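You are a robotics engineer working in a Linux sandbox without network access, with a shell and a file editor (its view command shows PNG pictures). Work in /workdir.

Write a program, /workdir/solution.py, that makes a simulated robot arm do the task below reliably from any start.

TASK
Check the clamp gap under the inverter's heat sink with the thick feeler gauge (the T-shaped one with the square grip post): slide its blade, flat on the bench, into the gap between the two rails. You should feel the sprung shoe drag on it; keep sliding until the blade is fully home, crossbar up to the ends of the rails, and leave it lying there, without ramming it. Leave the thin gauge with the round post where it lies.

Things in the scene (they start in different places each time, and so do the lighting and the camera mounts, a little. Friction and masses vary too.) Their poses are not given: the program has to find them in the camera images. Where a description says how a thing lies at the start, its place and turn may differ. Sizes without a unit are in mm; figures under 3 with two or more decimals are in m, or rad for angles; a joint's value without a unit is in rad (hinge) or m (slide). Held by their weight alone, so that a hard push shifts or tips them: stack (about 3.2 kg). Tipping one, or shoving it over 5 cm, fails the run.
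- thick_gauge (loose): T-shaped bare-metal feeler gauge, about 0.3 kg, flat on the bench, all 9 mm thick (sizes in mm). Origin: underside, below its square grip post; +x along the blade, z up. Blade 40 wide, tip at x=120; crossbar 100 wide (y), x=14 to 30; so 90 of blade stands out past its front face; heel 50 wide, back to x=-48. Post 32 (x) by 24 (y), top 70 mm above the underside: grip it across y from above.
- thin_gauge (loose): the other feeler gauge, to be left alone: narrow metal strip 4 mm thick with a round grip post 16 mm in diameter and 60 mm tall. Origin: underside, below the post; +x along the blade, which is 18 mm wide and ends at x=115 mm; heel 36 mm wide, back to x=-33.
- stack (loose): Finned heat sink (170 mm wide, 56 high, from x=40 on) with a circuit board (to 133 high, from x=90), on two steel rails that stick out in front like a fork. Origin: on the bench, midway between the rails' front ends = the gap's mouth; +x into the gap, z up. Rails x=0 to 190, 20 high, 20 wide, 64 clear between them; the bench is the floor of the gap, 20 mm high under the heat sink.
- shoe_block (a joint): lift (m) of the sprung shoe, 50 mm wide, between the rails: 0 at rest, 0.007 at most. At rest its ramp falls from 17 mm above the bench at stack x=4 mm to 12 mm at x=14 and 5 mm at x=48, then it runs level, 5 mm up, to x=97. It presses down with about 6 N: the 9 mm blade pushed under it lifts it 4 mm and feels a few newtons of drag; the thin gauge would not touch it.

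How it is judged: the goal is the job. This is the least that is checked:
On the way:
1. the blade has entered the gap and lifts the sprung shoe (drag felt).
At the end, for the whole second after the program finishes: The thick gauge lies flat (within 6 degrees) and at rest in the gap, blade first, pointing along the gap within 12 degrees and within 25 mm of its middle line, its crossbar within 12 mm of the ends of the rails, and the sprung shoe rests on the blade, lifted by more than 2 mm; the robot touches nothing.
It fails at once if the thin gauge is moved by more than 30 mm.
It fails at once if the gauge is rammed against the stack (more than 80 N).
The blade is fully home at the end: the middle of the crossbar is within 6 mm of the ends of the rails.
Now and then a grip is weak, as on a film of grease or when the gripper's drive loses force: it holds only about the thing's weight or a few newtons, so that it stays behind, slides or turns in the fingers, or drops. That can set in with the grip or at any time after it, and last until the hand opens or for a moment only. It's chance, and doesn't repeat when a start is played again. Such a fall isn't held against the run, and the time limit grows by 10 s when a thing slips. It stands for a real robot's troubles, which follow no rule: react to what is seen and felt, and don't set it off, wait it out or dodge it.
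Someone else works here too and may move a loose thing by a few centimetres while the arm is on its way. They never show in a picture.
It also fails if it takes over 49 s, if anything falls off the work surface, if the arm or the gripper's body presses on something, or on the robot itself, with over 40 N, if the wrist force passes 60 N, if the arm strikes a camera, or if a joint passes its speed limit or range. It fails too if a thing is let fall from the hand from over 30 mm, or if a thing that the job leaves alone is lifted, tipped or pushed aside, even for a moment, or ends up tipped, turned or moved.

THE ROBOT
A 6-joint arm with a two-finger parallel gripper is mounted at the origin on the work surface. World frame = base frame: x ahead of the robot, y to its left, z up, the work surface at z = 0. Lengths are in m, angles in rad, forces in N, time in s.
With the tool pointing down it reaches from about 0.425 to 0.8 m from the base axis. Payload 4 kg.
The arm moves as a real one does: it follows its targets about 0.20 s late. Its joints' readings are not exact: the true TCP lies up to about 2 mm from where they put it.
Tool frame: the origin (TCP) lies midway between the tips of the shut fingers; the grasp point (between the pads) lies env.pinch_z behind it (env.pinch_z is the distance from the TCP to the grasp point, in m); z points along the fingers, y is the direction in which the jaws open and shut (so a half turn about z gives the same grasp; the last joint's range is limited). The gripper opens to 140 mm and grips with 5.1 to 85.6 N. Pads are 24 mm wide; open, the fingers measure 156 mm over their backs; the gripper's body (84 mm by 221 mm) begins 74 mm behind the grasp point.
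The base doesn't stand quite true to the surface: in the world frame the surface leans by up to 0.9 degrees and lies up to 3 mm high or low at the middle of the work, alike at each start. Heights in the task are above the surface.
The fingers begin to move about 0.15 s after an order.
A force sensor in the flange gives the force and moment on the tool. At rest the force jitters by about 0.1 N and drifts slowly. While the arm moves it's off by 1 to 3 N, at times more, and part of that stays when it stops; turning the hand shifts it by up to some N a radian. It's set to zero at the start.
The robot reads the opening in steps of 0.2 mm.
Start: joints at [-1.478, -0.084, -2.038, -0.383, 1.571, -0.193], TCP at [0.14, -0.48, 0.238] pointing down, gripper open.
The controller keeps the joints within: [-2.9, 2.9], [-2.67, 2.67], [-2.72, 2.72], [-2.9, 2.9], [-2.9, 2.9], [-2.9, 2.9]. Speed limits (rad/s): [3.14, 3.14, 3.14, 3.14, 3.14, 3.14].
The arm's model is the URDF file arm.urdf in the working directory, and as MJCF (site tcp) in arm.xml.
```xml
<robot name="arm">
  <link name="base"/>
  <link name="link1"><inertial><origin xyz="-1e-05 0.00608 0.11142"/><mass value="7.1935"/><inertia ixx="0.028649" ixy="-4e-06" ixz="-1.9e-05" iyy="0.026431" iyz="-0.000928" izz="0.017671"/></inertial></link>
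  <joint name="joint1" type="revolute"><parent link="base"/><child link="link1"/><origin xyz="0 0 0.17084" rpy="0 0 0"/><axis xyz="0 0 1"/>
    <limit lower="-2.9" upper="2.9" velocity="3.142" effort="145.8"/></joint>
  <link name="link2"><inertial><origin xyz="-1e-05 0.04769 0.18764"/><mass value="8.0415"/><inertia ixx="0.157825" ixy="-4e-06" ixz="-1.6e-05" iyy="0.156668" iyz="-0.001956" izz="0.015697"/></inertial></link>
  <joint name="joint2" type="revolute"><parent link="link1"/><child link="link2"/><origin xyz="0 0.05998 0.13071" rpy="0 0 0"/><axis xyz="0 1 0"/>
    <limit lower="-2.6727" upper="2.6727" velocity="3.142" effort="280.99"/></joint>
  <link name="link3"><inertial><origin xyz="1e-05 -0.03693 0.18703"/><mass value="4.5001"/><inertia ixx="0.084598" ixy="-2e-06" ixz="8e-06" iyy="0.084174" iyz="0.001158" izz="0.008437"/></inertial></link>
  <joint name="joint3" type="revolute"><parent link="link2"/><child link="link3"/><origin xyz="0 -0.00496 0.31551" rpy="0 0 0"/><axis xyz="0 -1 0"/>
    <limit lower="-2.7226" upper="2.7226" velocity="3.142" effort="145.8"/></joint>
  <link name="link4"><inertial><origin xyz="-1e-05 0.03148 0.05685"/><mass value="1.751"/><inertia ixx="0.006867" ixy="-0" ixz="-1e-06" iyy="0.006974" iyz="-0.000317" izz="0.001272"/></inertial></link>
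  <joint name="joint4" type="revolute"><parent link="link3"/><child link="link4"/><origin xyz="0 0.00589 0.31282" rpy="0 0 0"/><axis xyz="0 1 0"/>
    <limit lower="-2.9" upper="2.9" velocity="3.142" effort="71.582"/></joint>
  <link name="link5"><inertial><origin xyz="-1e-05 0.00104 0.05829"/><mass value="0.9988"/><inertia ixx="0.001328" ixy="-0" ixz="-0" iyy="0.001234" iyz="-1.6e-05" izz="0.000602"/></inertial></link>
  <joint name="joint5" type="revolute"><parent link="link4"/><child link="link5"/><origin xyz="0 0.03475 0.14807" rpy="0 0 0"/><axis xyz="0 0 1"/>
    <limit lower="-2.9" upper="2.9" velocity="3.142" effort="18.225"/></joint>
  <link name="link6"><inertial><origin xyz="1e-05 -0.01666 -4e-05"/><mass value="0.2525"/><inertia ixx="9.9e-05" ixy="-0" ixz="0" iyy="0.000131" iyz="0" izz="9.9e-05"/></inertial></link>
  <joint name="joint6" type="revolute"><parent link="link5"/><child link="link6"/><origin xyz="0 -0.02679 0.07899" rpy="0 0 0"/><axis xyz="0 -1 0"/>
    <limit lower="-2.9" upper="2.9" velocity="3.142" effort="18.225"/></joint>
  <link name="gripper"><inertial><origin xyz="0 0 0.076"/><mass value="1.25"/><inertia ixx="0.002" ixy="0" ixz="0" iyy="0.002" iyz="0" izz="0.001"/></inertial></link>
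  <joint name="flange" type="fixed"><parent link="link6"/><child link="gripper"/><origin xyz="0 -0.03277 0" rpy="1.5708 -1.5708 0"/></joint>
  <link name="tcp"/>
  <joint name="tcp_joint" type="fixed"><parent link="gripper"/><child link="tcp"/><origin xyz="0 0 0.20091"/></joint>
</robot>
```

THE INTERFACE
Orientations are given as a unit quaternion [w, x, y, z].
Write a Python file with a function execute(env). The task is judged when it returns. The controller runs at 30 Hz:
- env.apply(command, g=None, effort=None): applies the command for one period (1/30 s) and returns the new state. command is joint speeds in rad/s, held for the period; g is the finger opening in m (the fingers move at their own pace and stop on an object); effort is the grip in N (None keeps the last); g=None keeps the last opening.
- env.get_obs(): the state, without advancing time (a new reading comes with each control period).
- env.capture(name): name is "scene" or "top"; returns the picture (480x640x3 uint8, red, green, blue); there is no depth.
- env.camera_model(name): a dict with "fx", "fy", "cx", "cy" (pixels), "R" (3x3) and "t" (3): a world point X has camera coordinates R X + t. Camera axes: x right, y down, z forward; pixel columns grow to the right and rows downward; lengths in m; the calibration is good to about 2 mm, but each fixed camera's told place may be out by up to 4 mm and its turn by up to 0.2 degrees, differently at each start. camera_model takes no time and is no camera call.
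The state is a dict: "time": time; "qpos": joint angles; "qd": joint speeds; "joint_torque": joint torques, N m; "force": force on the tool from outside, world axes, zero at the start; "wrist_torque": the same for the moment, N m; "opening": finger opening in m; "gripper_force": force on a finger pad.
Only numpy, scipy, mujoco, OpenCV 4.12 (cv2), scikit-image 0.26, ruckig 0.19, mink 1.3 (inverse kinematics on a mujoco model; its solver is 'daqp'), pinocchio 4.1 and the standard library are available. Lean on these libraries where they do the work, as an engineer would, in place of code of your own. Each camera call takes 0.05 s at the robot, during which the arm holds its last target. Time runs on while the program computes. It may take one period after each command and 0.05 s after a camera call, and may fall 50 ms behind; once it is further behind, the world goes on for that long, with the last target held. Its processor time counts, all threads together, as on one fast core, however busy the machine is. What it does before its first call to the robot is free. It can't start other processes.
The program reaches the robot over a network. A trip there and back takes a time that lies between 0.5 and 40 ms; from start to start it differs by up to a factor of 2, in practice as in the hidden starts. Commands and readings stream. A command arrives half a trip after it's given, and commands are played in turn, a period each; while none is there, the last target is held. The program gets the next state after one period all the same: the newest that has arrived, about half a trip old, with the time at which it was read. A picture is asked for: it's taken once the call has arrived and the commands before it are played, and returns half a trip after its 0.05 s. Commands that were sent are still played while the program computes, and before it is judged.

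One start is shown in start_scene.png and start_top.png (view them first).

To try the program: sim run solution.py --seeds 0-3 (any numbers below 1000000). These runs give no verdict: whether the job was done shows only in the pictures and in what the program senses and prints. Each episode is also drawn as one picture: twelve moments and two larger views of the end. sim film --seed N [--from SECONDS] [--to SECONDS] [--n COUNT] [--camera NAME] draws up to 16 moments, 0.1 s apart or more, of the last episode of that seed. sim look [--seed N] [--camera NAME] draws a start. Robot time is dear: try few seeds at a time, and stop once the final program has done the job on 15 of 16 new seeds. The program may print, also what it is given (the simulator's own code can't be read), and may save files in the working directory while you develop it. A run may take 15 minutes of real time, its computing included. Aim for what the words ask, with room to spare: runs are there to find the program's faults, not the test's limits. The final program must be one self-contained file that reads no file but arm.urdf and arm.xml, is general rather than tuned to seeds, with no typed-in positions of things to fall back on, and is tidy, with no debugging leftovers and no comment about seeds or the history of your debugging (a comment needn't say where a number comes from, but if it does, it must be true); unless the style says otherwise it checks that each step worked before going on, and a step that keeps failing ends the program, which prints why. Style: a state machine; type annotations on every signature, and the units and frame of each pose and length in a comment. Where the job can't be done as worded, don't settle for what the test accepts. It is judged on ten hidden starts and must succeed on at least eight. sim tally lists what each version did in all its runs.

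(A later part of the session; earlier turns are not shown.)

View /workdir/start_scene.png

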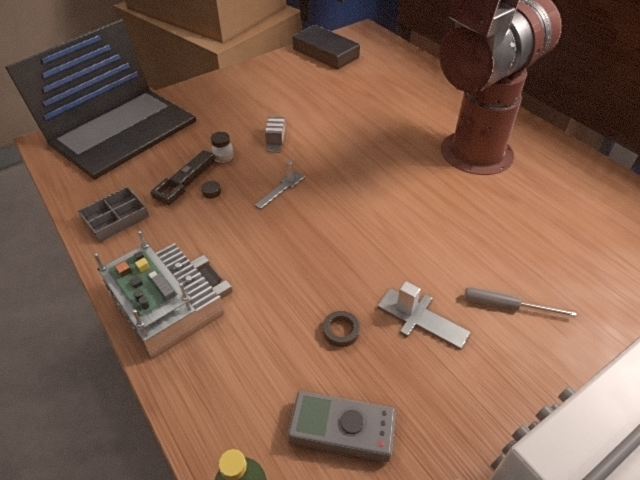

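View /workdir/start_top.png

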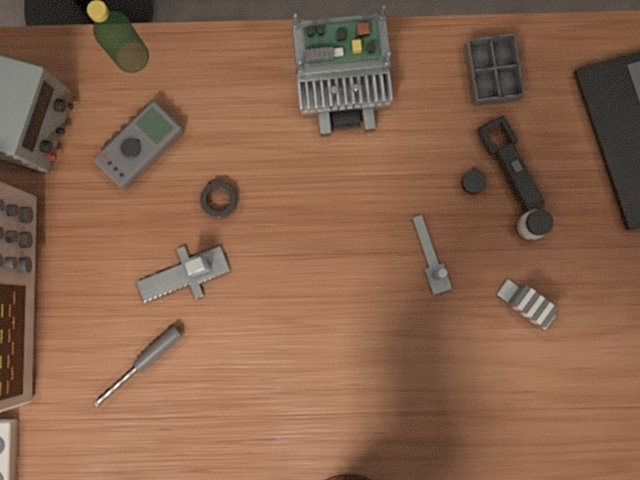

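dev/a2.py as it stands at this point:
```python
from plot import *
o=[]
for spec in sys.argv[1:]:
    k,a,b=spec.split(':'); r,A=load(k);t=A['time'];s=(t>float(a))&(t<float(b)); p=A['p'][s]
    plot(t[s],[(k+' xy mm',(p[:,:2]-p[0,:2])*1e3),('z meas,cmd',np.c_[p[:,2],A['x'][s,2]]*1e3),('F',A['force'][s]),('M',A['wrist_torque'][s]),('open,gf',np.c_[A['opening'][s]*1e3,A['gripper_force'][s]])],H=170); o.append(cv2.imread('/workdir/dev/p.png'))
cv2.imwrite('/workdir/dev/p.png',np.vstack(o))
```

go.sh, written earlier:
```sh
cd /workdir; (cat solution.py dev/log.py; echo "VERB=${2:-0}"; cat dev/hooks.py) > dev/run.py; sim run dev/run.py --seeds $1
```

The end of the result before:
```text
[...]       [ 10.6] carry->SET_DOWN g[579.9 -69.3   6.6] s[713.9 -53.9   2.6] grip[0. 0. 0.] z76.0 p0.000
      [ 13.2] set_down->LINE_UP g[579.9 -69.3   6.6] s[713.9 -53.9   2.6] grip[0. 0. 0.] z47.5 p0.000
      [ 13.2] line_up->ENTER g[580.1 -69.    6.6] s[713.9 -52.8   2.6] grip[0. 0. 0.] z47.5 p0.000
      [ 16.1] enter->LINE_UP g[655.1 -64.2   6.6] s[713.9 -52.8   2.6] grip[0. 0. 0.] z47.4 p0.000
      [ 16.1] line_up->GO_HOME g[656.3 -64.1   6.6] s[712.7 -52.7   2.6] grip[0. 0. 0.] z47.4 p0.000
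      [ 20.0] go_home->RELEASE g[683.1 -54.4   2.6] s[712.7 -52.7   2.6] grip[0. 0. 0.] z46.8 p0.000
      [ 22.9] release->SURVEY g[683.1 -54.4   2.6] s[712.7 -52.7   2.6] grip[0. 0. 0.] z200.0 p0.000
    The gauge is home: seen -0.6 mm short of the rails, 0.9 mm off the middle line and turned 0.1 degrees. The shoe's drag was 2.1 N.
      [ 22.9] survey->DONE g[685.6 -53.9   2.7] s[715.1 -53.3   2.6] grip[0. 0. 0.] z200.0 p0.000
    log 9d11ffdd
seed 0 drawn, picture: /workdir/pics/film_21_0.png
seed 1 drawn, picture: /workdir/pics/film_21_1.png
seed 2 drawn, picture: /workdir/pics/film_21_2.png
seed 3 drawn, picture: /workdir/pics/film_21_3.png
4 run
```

View /workdir/pics/film_21_2.png

```bash
cd /workdir; python dev/a2.py 84de8d53:9:19 9d11ffdd:10:21; bash dev/go.sh 6-7; bash dev/go.sh 11; bash dev/go.sh 49
```

View /workdir/dev/p.png

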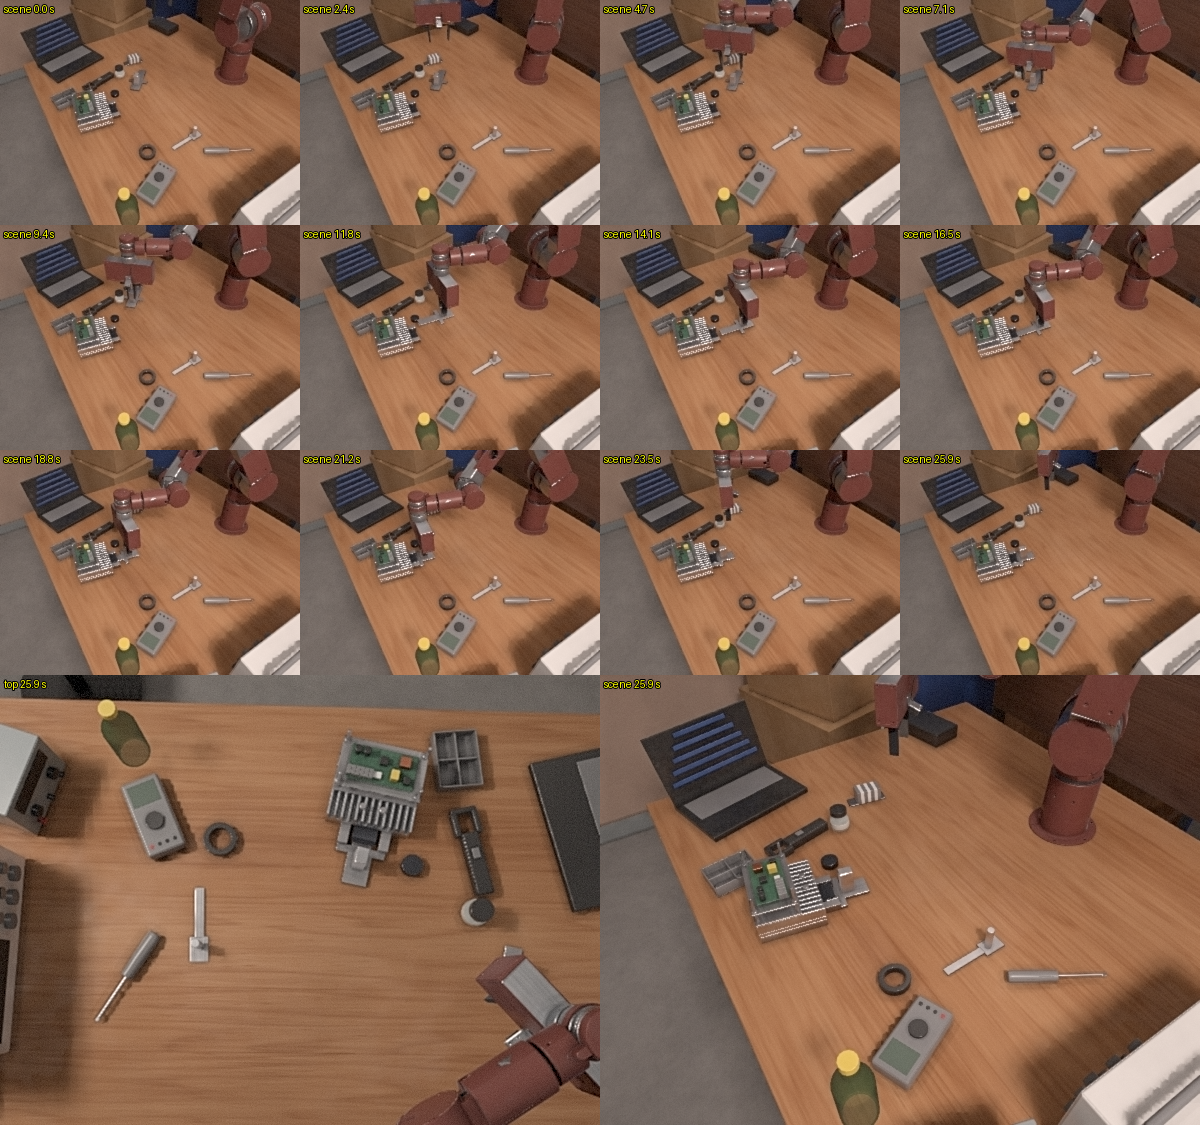

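```text
seed 6: ran (35.23 s, 2.06 s of it while the program computed)
  peaks (forces smoothed over 0.04 s; joint_speed as a share of its limit): {'wrist_N': 8.39, 'joint_speed': 0.69}
  printed:
      [  0.0] survey->APPROACH g[436.6 290.5 -70. ] s[662.7 -14.8  -3.3] grip[0. 0. 0.] z250.0 p0.000
      [  4.1] approach->GRASP g[436.3 290.8 -70.1] s[662.9 -14.6  -3.4] grip[0. 0. 0.] z135.0 p0.000
      [  7.3] grasp->LIFT g[436.3 290.8 -70.1] s[662.9 -14.6  -3.4] grip[0. 0. 0.] z48.0 p0.000
    8.3 s: the gauge slipped as it was lifted
      [  8.3] lift->PUT_BACK g[436.3 290.4 -70.2] s[663.1 -14.6  -3.3] grip[0. 0. 0.] z76.0 p0.000
      [  9.7] put_back->RELEASE g[436.3 290.4 -70.2] s[663.1 -14.6  -3.3] grip[0. 0. 0.] z57.4 p0.000
      [ 12.8] release->SURVEY g[436.3 290.4 -70.2] s[663.1 -14.6  -3.3] grip[0. 0. 0.] z200.0 p0.000
      [ 12.8] survey->APPROACH g[434.3 289.3 -70.4] s[662.9 -14.9  -3.3] grip[0. 0. 0.] z200.0 p0.000
      [ 14.9] approach->GRASP g[433.9 289.7 -70.4] s[662.9 -14.6  -3.3] grip[0. 0. 0.] z135.0 p0.000
      [ 18.1] grasp->LIFT g[433.9 289.7 -70.4] s[662.9 -14.6  -3.3] grip[0. 0. 0.] z48.0 p0.000
      [ 19.1] lift->CARRY g[433.9 289.4 -70.5] s[663.  -14.6  -3.3] grip[0. 0. 0.] z76.0 p0.000
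      [ 21.5] carry->SET_DOWN g[528.1 -15.    0.6] s[663.  -14.9  -3.3] grip[0. 0. 0.] z76.0 p0.000
      [ 23.8] set_down->LINE_UP g[528.1 -15.    0.6] s[663.  -14.9  -3.3] grip[0. 0. 0.] z49.9 p0.000
      [ 23.8] line_up->ENTER g[528.3 -15.7   0.6] s[663.  -13.5  -3.3] grip[0. 0. 0.] z49.9 p0.000
      [ 26.7] enter->LINE_UP g[603.  -18.9   0.6] s[663.  -13.5  -3.3] grip[0. 0. 0.] z50.0 p0.000
      [ 26.7] line_up->GO_HOME g[604.2 -18.9   0.6] s[663.  -13.7  -3.4] grip[0. 0. 0.] z50.0 p0.000
      [ 30.9] go_home->RELEASE g[634.9 -12.2  -3.4] s[663.  -13.7  -3.4] grip[0. 0. 0.] z49.1 p0.000
      [ 33.7] release->SURVEY g[634.9 -12.2  -3.4] s[663.  -13.7  -3.4] grip[0. 0. 0.] z200.0 p0.000
    The gauge is home: seen 0.1 mm short of the rails, 1.1 mm off the middle line and turned 0.2 degrees. The shoe's drag was 2.6 N.
      [ 33.7] survey->DONE g[634.  -11.   -3.2] s[664.1 -13.4  -3.4] grip[0. 0. 0.] z200.0 p0.000
    log 6c8f2e50
seed 7: ran (28.72 s, 2.17 s of it while the program computed)
  peaks (forces smoothed over 0.04 s; joint_speed as a share of its limit): {'wrist_N': 21.1, 'joint_speed': 0.5}
  printed:
      [  0.0] survey->APPROACH g[ 479.3 -151.8   73.8] s[673.5 144.7  -7.5] grip[0. 0. 0.] z250.0 p0.000
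      [  3.3] approach->GRASP g[ 477.2 -152.6   73.6] s[673.5 144.7  -7.6] grip[0. 0. 0.] z135.0 p0.000
      [  6.5] grasp->LIFT g[ 477.2 -152.6   73.6] s[673.5 144.7  -7.6] grip[0. 0. 0.] z48.0 p0.000
      [  7.5] lift->CARRY g[ 476.9 -152.8   73.5] s[673.5 144.7  -7.5] grip[0. 0. 0.] z76.0 p0.000
      [ 10.8] carry->SET_DOWN g[539.  153.2  -3.6] s[673.3 144.4  -7.5] grip[0. 0. 0.] z116.0 p0.000
      [ 12.9] set_down->LINE_UP g[539.  153.2  -3.6] s[673.3 144.4  -7.5] grip[0. 0. 0.] z61.6 p0.000
      [ 12.9] line_up->ENTER g[538.6 153.8  -3.6] s[674.1 156.   -7.5] grip[0. 0. 0.] z61.6 p0.000
      [ 16.1] enter->LINE_UP g[614.1 156.7  -3.5] s[674.1 156.   -7.5] grip[0. 0. 0.] z63.7 p0.000
    16.1 s: the blade is not under the shoe
      [ 16.1] line_up->ENTER g[614.9 156.6  -3.5] s[697.4 153.8  -6.6] grip[0. 0. 0.] z63.7 p0.000
      [ 18.9] enter->LINE_UP g[637.7 153.7  -2.5] s[697.4 153.8  -6.6] grip[0. 0. 0.] z64.3 p0.000
    18.9 s: the blade is not under the shoe
      [ 18.9] line_up->ENTER g[638.6 153.6  -2.5] s[721.4 152.   -5.9] grip[0. 0. 0.] z64.3 p0.000
      [ 21.6] enter->LINE_UP g[661.3 150.7  -1.9] s[721.4 152.   -5.9] grip[0. 0. 0.] z65.1 p0.000
    21.6 s: the blade is not under the shoe
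      [ 21.6] line_up->ENTER g[662.3 150.6  -1.9] s[745.2 150.1  -5.2] grip[0. 0. 0.] z65.1 p0.000
      [ 24.4] enter->LINE_UP g[685.4 148.1  -1.1] s[745.2 150.1  -5.2] grip[0. 0. 0.] z65.3 p0.000
    Giving up in LINE_UP: the blade is not under the shoe, 4 times.
      [ 26.1] put_back->RELEASE g[686.4 148.   -1.1] s[769.2 149.8  -4.9] grip[0. 0. 0.] z62.6 p0.000
    log ce8f7834
seed 6 drawn, picture: /workdir/pics/film_23_6.png
seed 7 drawn, picture: /workdir/pics/film_23_7.png
2 run
seed 11: ran (24.68 s, 1.93 s of it while the program computed)
  peaks (forces smoothed over 0.04 s; joint_speed as a share of its limit): {'wrist_N': 10.6, 'joint_speed': 0.35}
  printed:
      [  0.0] survey->APPROACH g[429.9 292.7  63.5] s[ 529.2 -112.4  -13.5] grip[0. 0. 0.] z250.0 p0.000
      [  4.1] approach->GRASP g[430.  293.   63.4] s[ 529.5 -112.4  -13.5] grip[0. 0. 0.] z135.0 p0.000
      [  7.3] grasp->LIFT g[430.  293.   63.4] s[ 529.5 -112.4  -13.5] grip[0. 0. 0.] z48.0 p0.000
      [  8.3] lift->CARRY g[430.  292.7  63.4] s[ 529.5 -112.5  -13.4] grip[0. 0. 0.] z76.0 p0.000
      [ 10.6] carry->SET_DOWN g[397.  -89.3  -9.4] s[ 529.5 -112.6  -13.3] grip[0. 0. 0.] z76.0 p0.000
      [ 14.0] set_down->LINE_UP g[397.  -89.3  -9.4] s[ 529.5 -112.6  -13.3] grip[0. 0. 0.] z45.1 p0.105
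      [ 14.0] line_up->ENTER g[396.3 -89.5  -9.5] s[ 528.4 -118.6  -13.3] grip[0. 0. 0.] z45.1 p0.105
      [ 17.2] enter->LINE_UP g[ 468.7 -113.7   -9.3] s[ 528.4 -118.6  -13.3] grip[0. 0. 0.] z47.6 p0.052
      [ 17.2] line_up->GO_HOME g[ 470.  -113.8   -9.3] s[ 529.4 -115.4  -13. ] grip[0. 0. 0.] z47.6 p0.052
      [ 20.3] go_home->RELEASE g[ 498.2 -108.5  -13. ] s[ 529.4 -115.4  -13. ] grip[0. 0. 0.] z47.2 p0.000
      [ 23.2] release->SURVEY g[ 498.2 -108.5  -13. ] s[ 529.4 -115.4  -13. ] grip[0. 0. 0.] z200.0 p0.000
    The gauge is home: seen 4.0 mm short of the rails, -3.2 mm off the middle line and turned 0.7 degrees. The shoe's drag was 2.9 N.
      [ 23.2] survey->DONE g[ 495.5 -112.2  -12.6] s[ 529.6 -115.5  -13.3] grip[0. 0. 0.] z200.0 p0.000
    log 28e68279
seed 11 drawn, picture: /workdir/pics/film_24_11.png
1 run
seed 49: ran (26.49 s, 2.03 s of it while the program computed)
  peaks (forces smoothed over 0.04 s; joint_speed as a share of its limit): {'wrist_N': 11.31, 'joint_speed': 0.43}; upsets: ['thick_gauge was moved 26 mm at 2.5 s']
  printed:
      [  0.0] survey->APPROACH g[ 565.  -313.7   41. ] s[662.2 115.    3.7] grip[0. 0. 0.] z250.0 p0.000
    3.2 s: the gauge has been moved
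      [  3.2] approach->APPROACH g[ 571.6 -289.8   41.3] s[662.2 115.1   3.6] grip[0. 0. 0.] z135.0 p0.000
      [  4.3] approach->GRASP g[ 571.6 -290.2   41.5] s[662.2 115.1   3.6] grip[0. 0. 0.] z135.0 p0.000
      [  7.5] grasp->LIFT g[ 571.6 -290.2   41.5] s[662.2 115.1   3.6] grip[0. 0. 0.] z48.0 p0.000
      [  8.5] lift->CARRY g[ 571.3 -290.5   41.4] s[662.2 115.    3.7] grip[0. 0. 0.] z76.0 p0.000
      [ 11.3] carry->SET_DOWN g[528.8  97.2   7.6] s[662.1 114.8   3.8] grip[0. 0. 0.] z116.0 p0.000
      [ 15.5] set_down->LINE_UP g[528.8  97.2   7.6] s[662.1 114.8   3.8] grip[0. 0. 0.] z46.2 p0.101
      [ 15.5] line_up->ENTER g[528.8  97.8   7.6] s[662.2 114.5   3.7] grip[0. 0. 0.] z46.2 p0.101
      [ 18.4] enter->LINE_UP g[603.2 102.2   7.7] s[662.2 114.5   3.7] grip[0. 0. 0.] z46.9 p0.000
      [ 18.4] line_up->GO_HOME g[604.9 102.2   7.7] s[662. 115.   4.] grip[0. 0. 0.] z46.9 p0.000
      [ 22.1] go_home->RELEASE g[631.4 112.4   3.9] s[662. 115.   4.] grip[0. 0. 0.] z45.8 p0.000
      [ 25.0] release->SURVEY g[631.4 112.4   3.9] s[662. 115.   4.] grip[0. 0. 0.] z200.0 p0.000
    The gauge is home: seen -0.1 mm short of the rails, -0.5 mm off the middle line and turned 0.1 degrees. The shoe's drag was 2.6 N.
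      [ 25.0] survey->DONE g[633.5 113.1   3.7] s[663.3 115.6   3.5] grip[0. 0. 0.] z200.0 p0.000
    log c1b8e166
seed 49 drawn, picture: /workdir/pics/film_25_49.png
1 run
```

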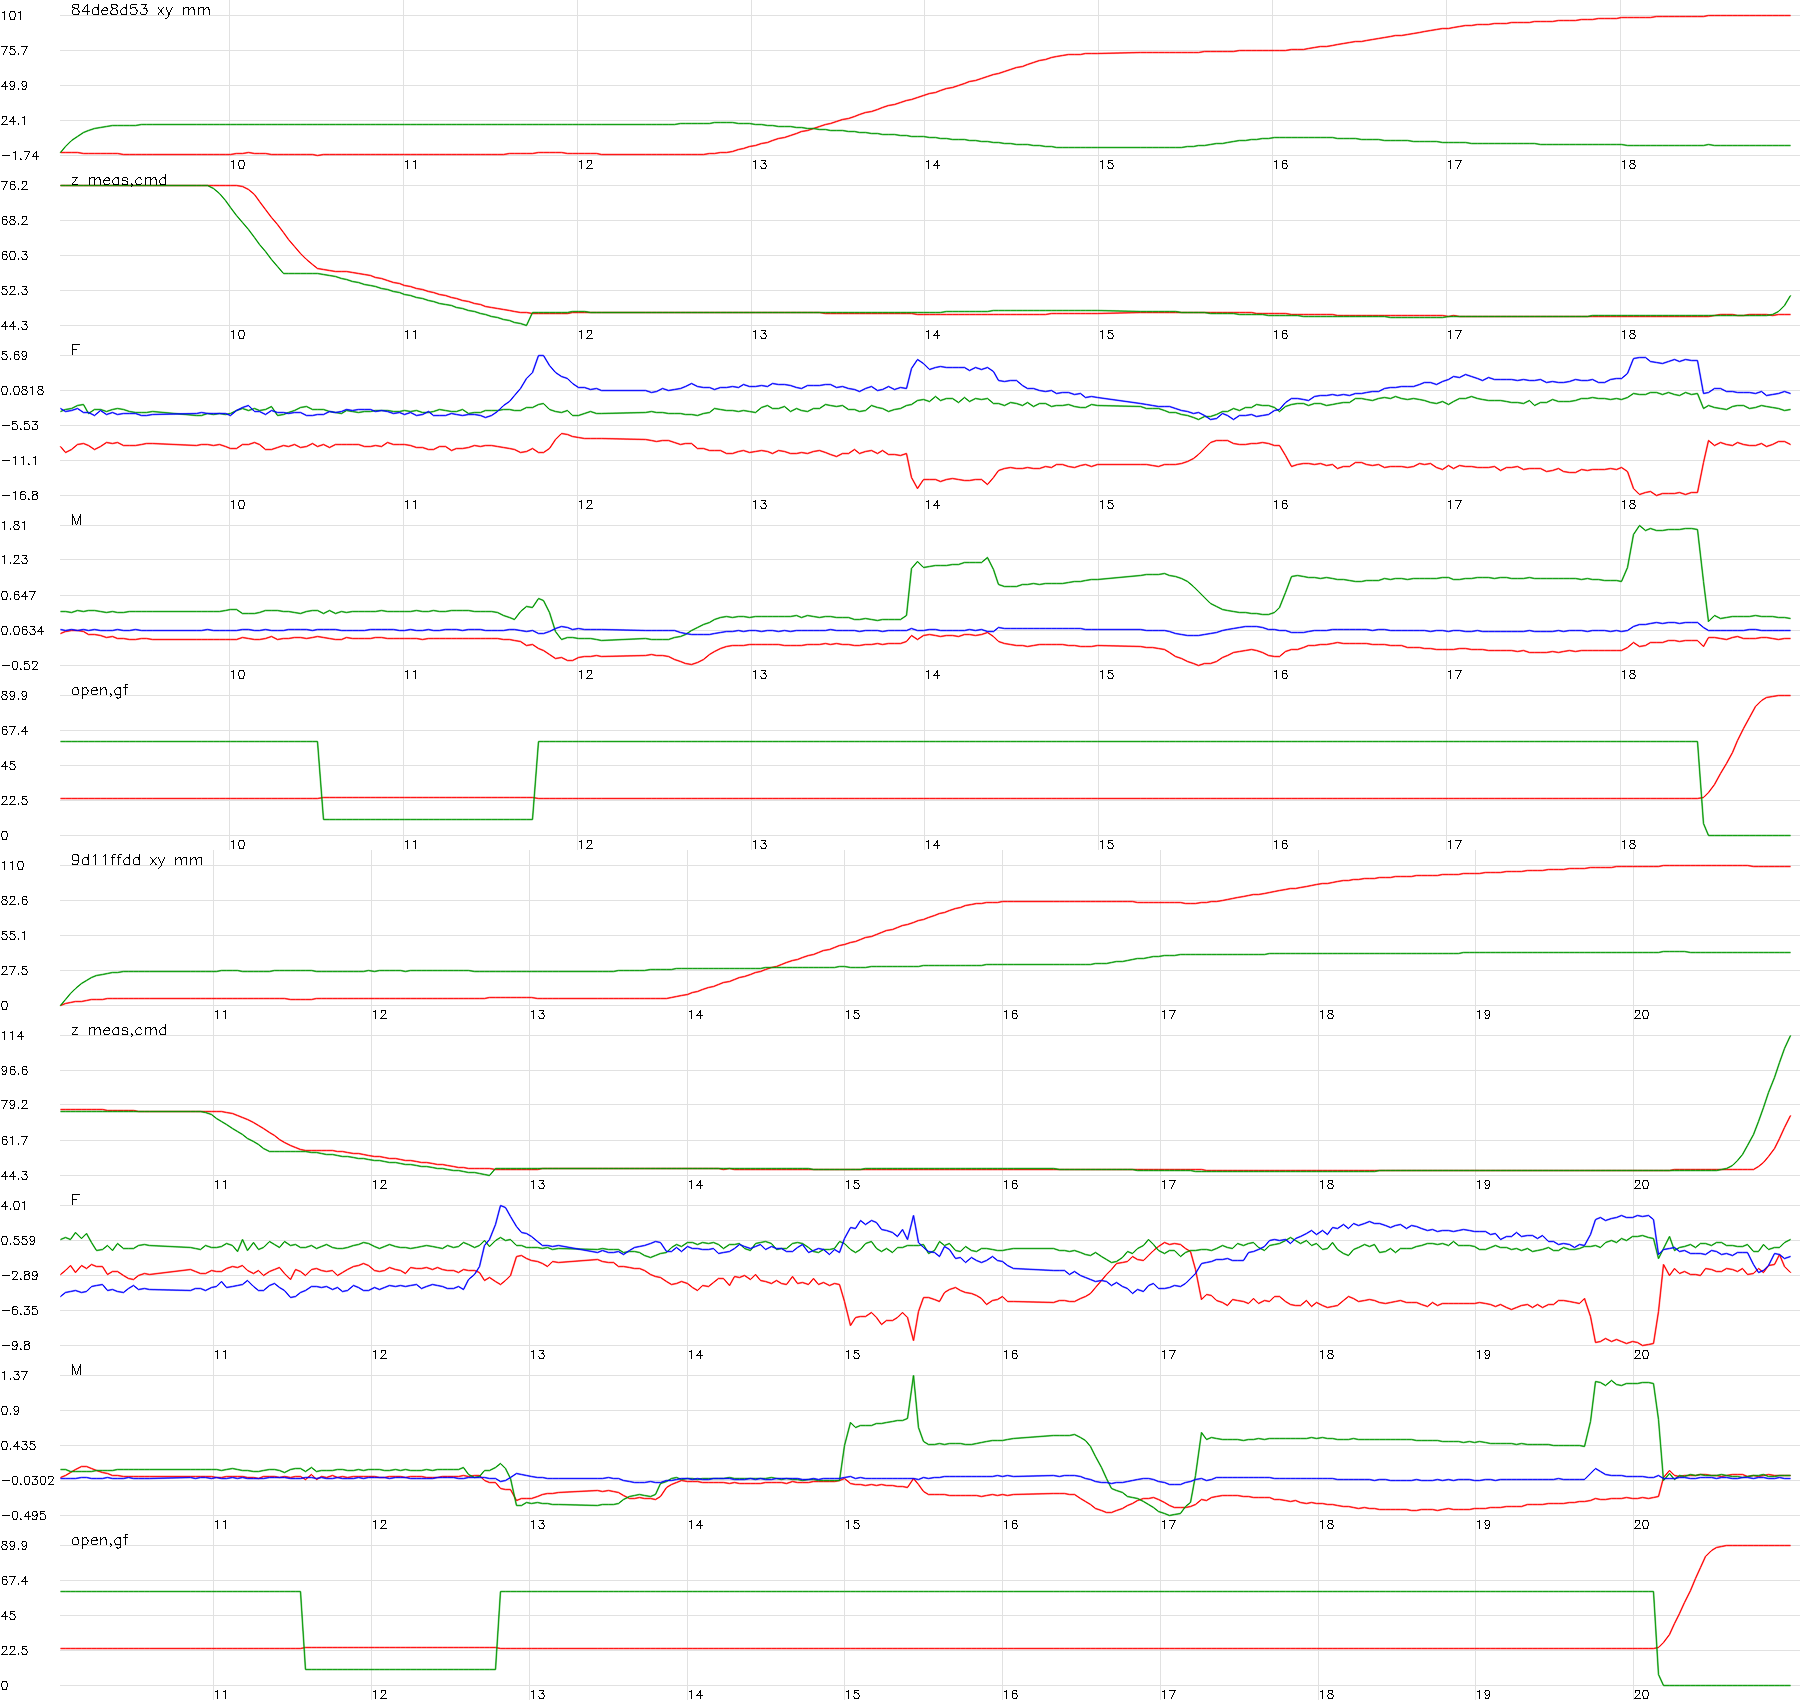

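View /workdir/pics/film_23_7.png

View /workdir/pics/film_24_11.png

```bash
cd /workdir; python dev/a2.py 6c8f2e50:5:12 28e68279:10:22; python - <<'E'
import pickle,cv2,numpy as np
o=[]
r=pickle.load(open('dev/r_6c8f2e50.pkl','rb'))
for i in (3,5,7): o.append(cv2.resize(r['pics'][i][1][220:380,330:490,::-1],None,fx=3.5,fy=3.5,interpolation=cv2.INTER_CUBIC))
r=pickle.load(open('dev/r_28e68279.pkl','rb'))
for i in (0,-2): o.append(cv2.resize(r['pics'][i][1][200:360,320:480,::-1],None,fx=3.5,fy=3.5,interpolation=cv2.INTER_CUBIC))
o.append(cv2.resize(r['pics'][-1][1][110:270,200:360,::-1],None,fx=3.5,fy=3.5,interpolation=cv2.INTER_CUBIC))
cv2.imwrite('dev/z.png',np.vstack([np.hstack(o[:3]),np.hstack(o[3:])]))
E
```

View /workdir/dev/z.png

View /workdir/dev/p.png

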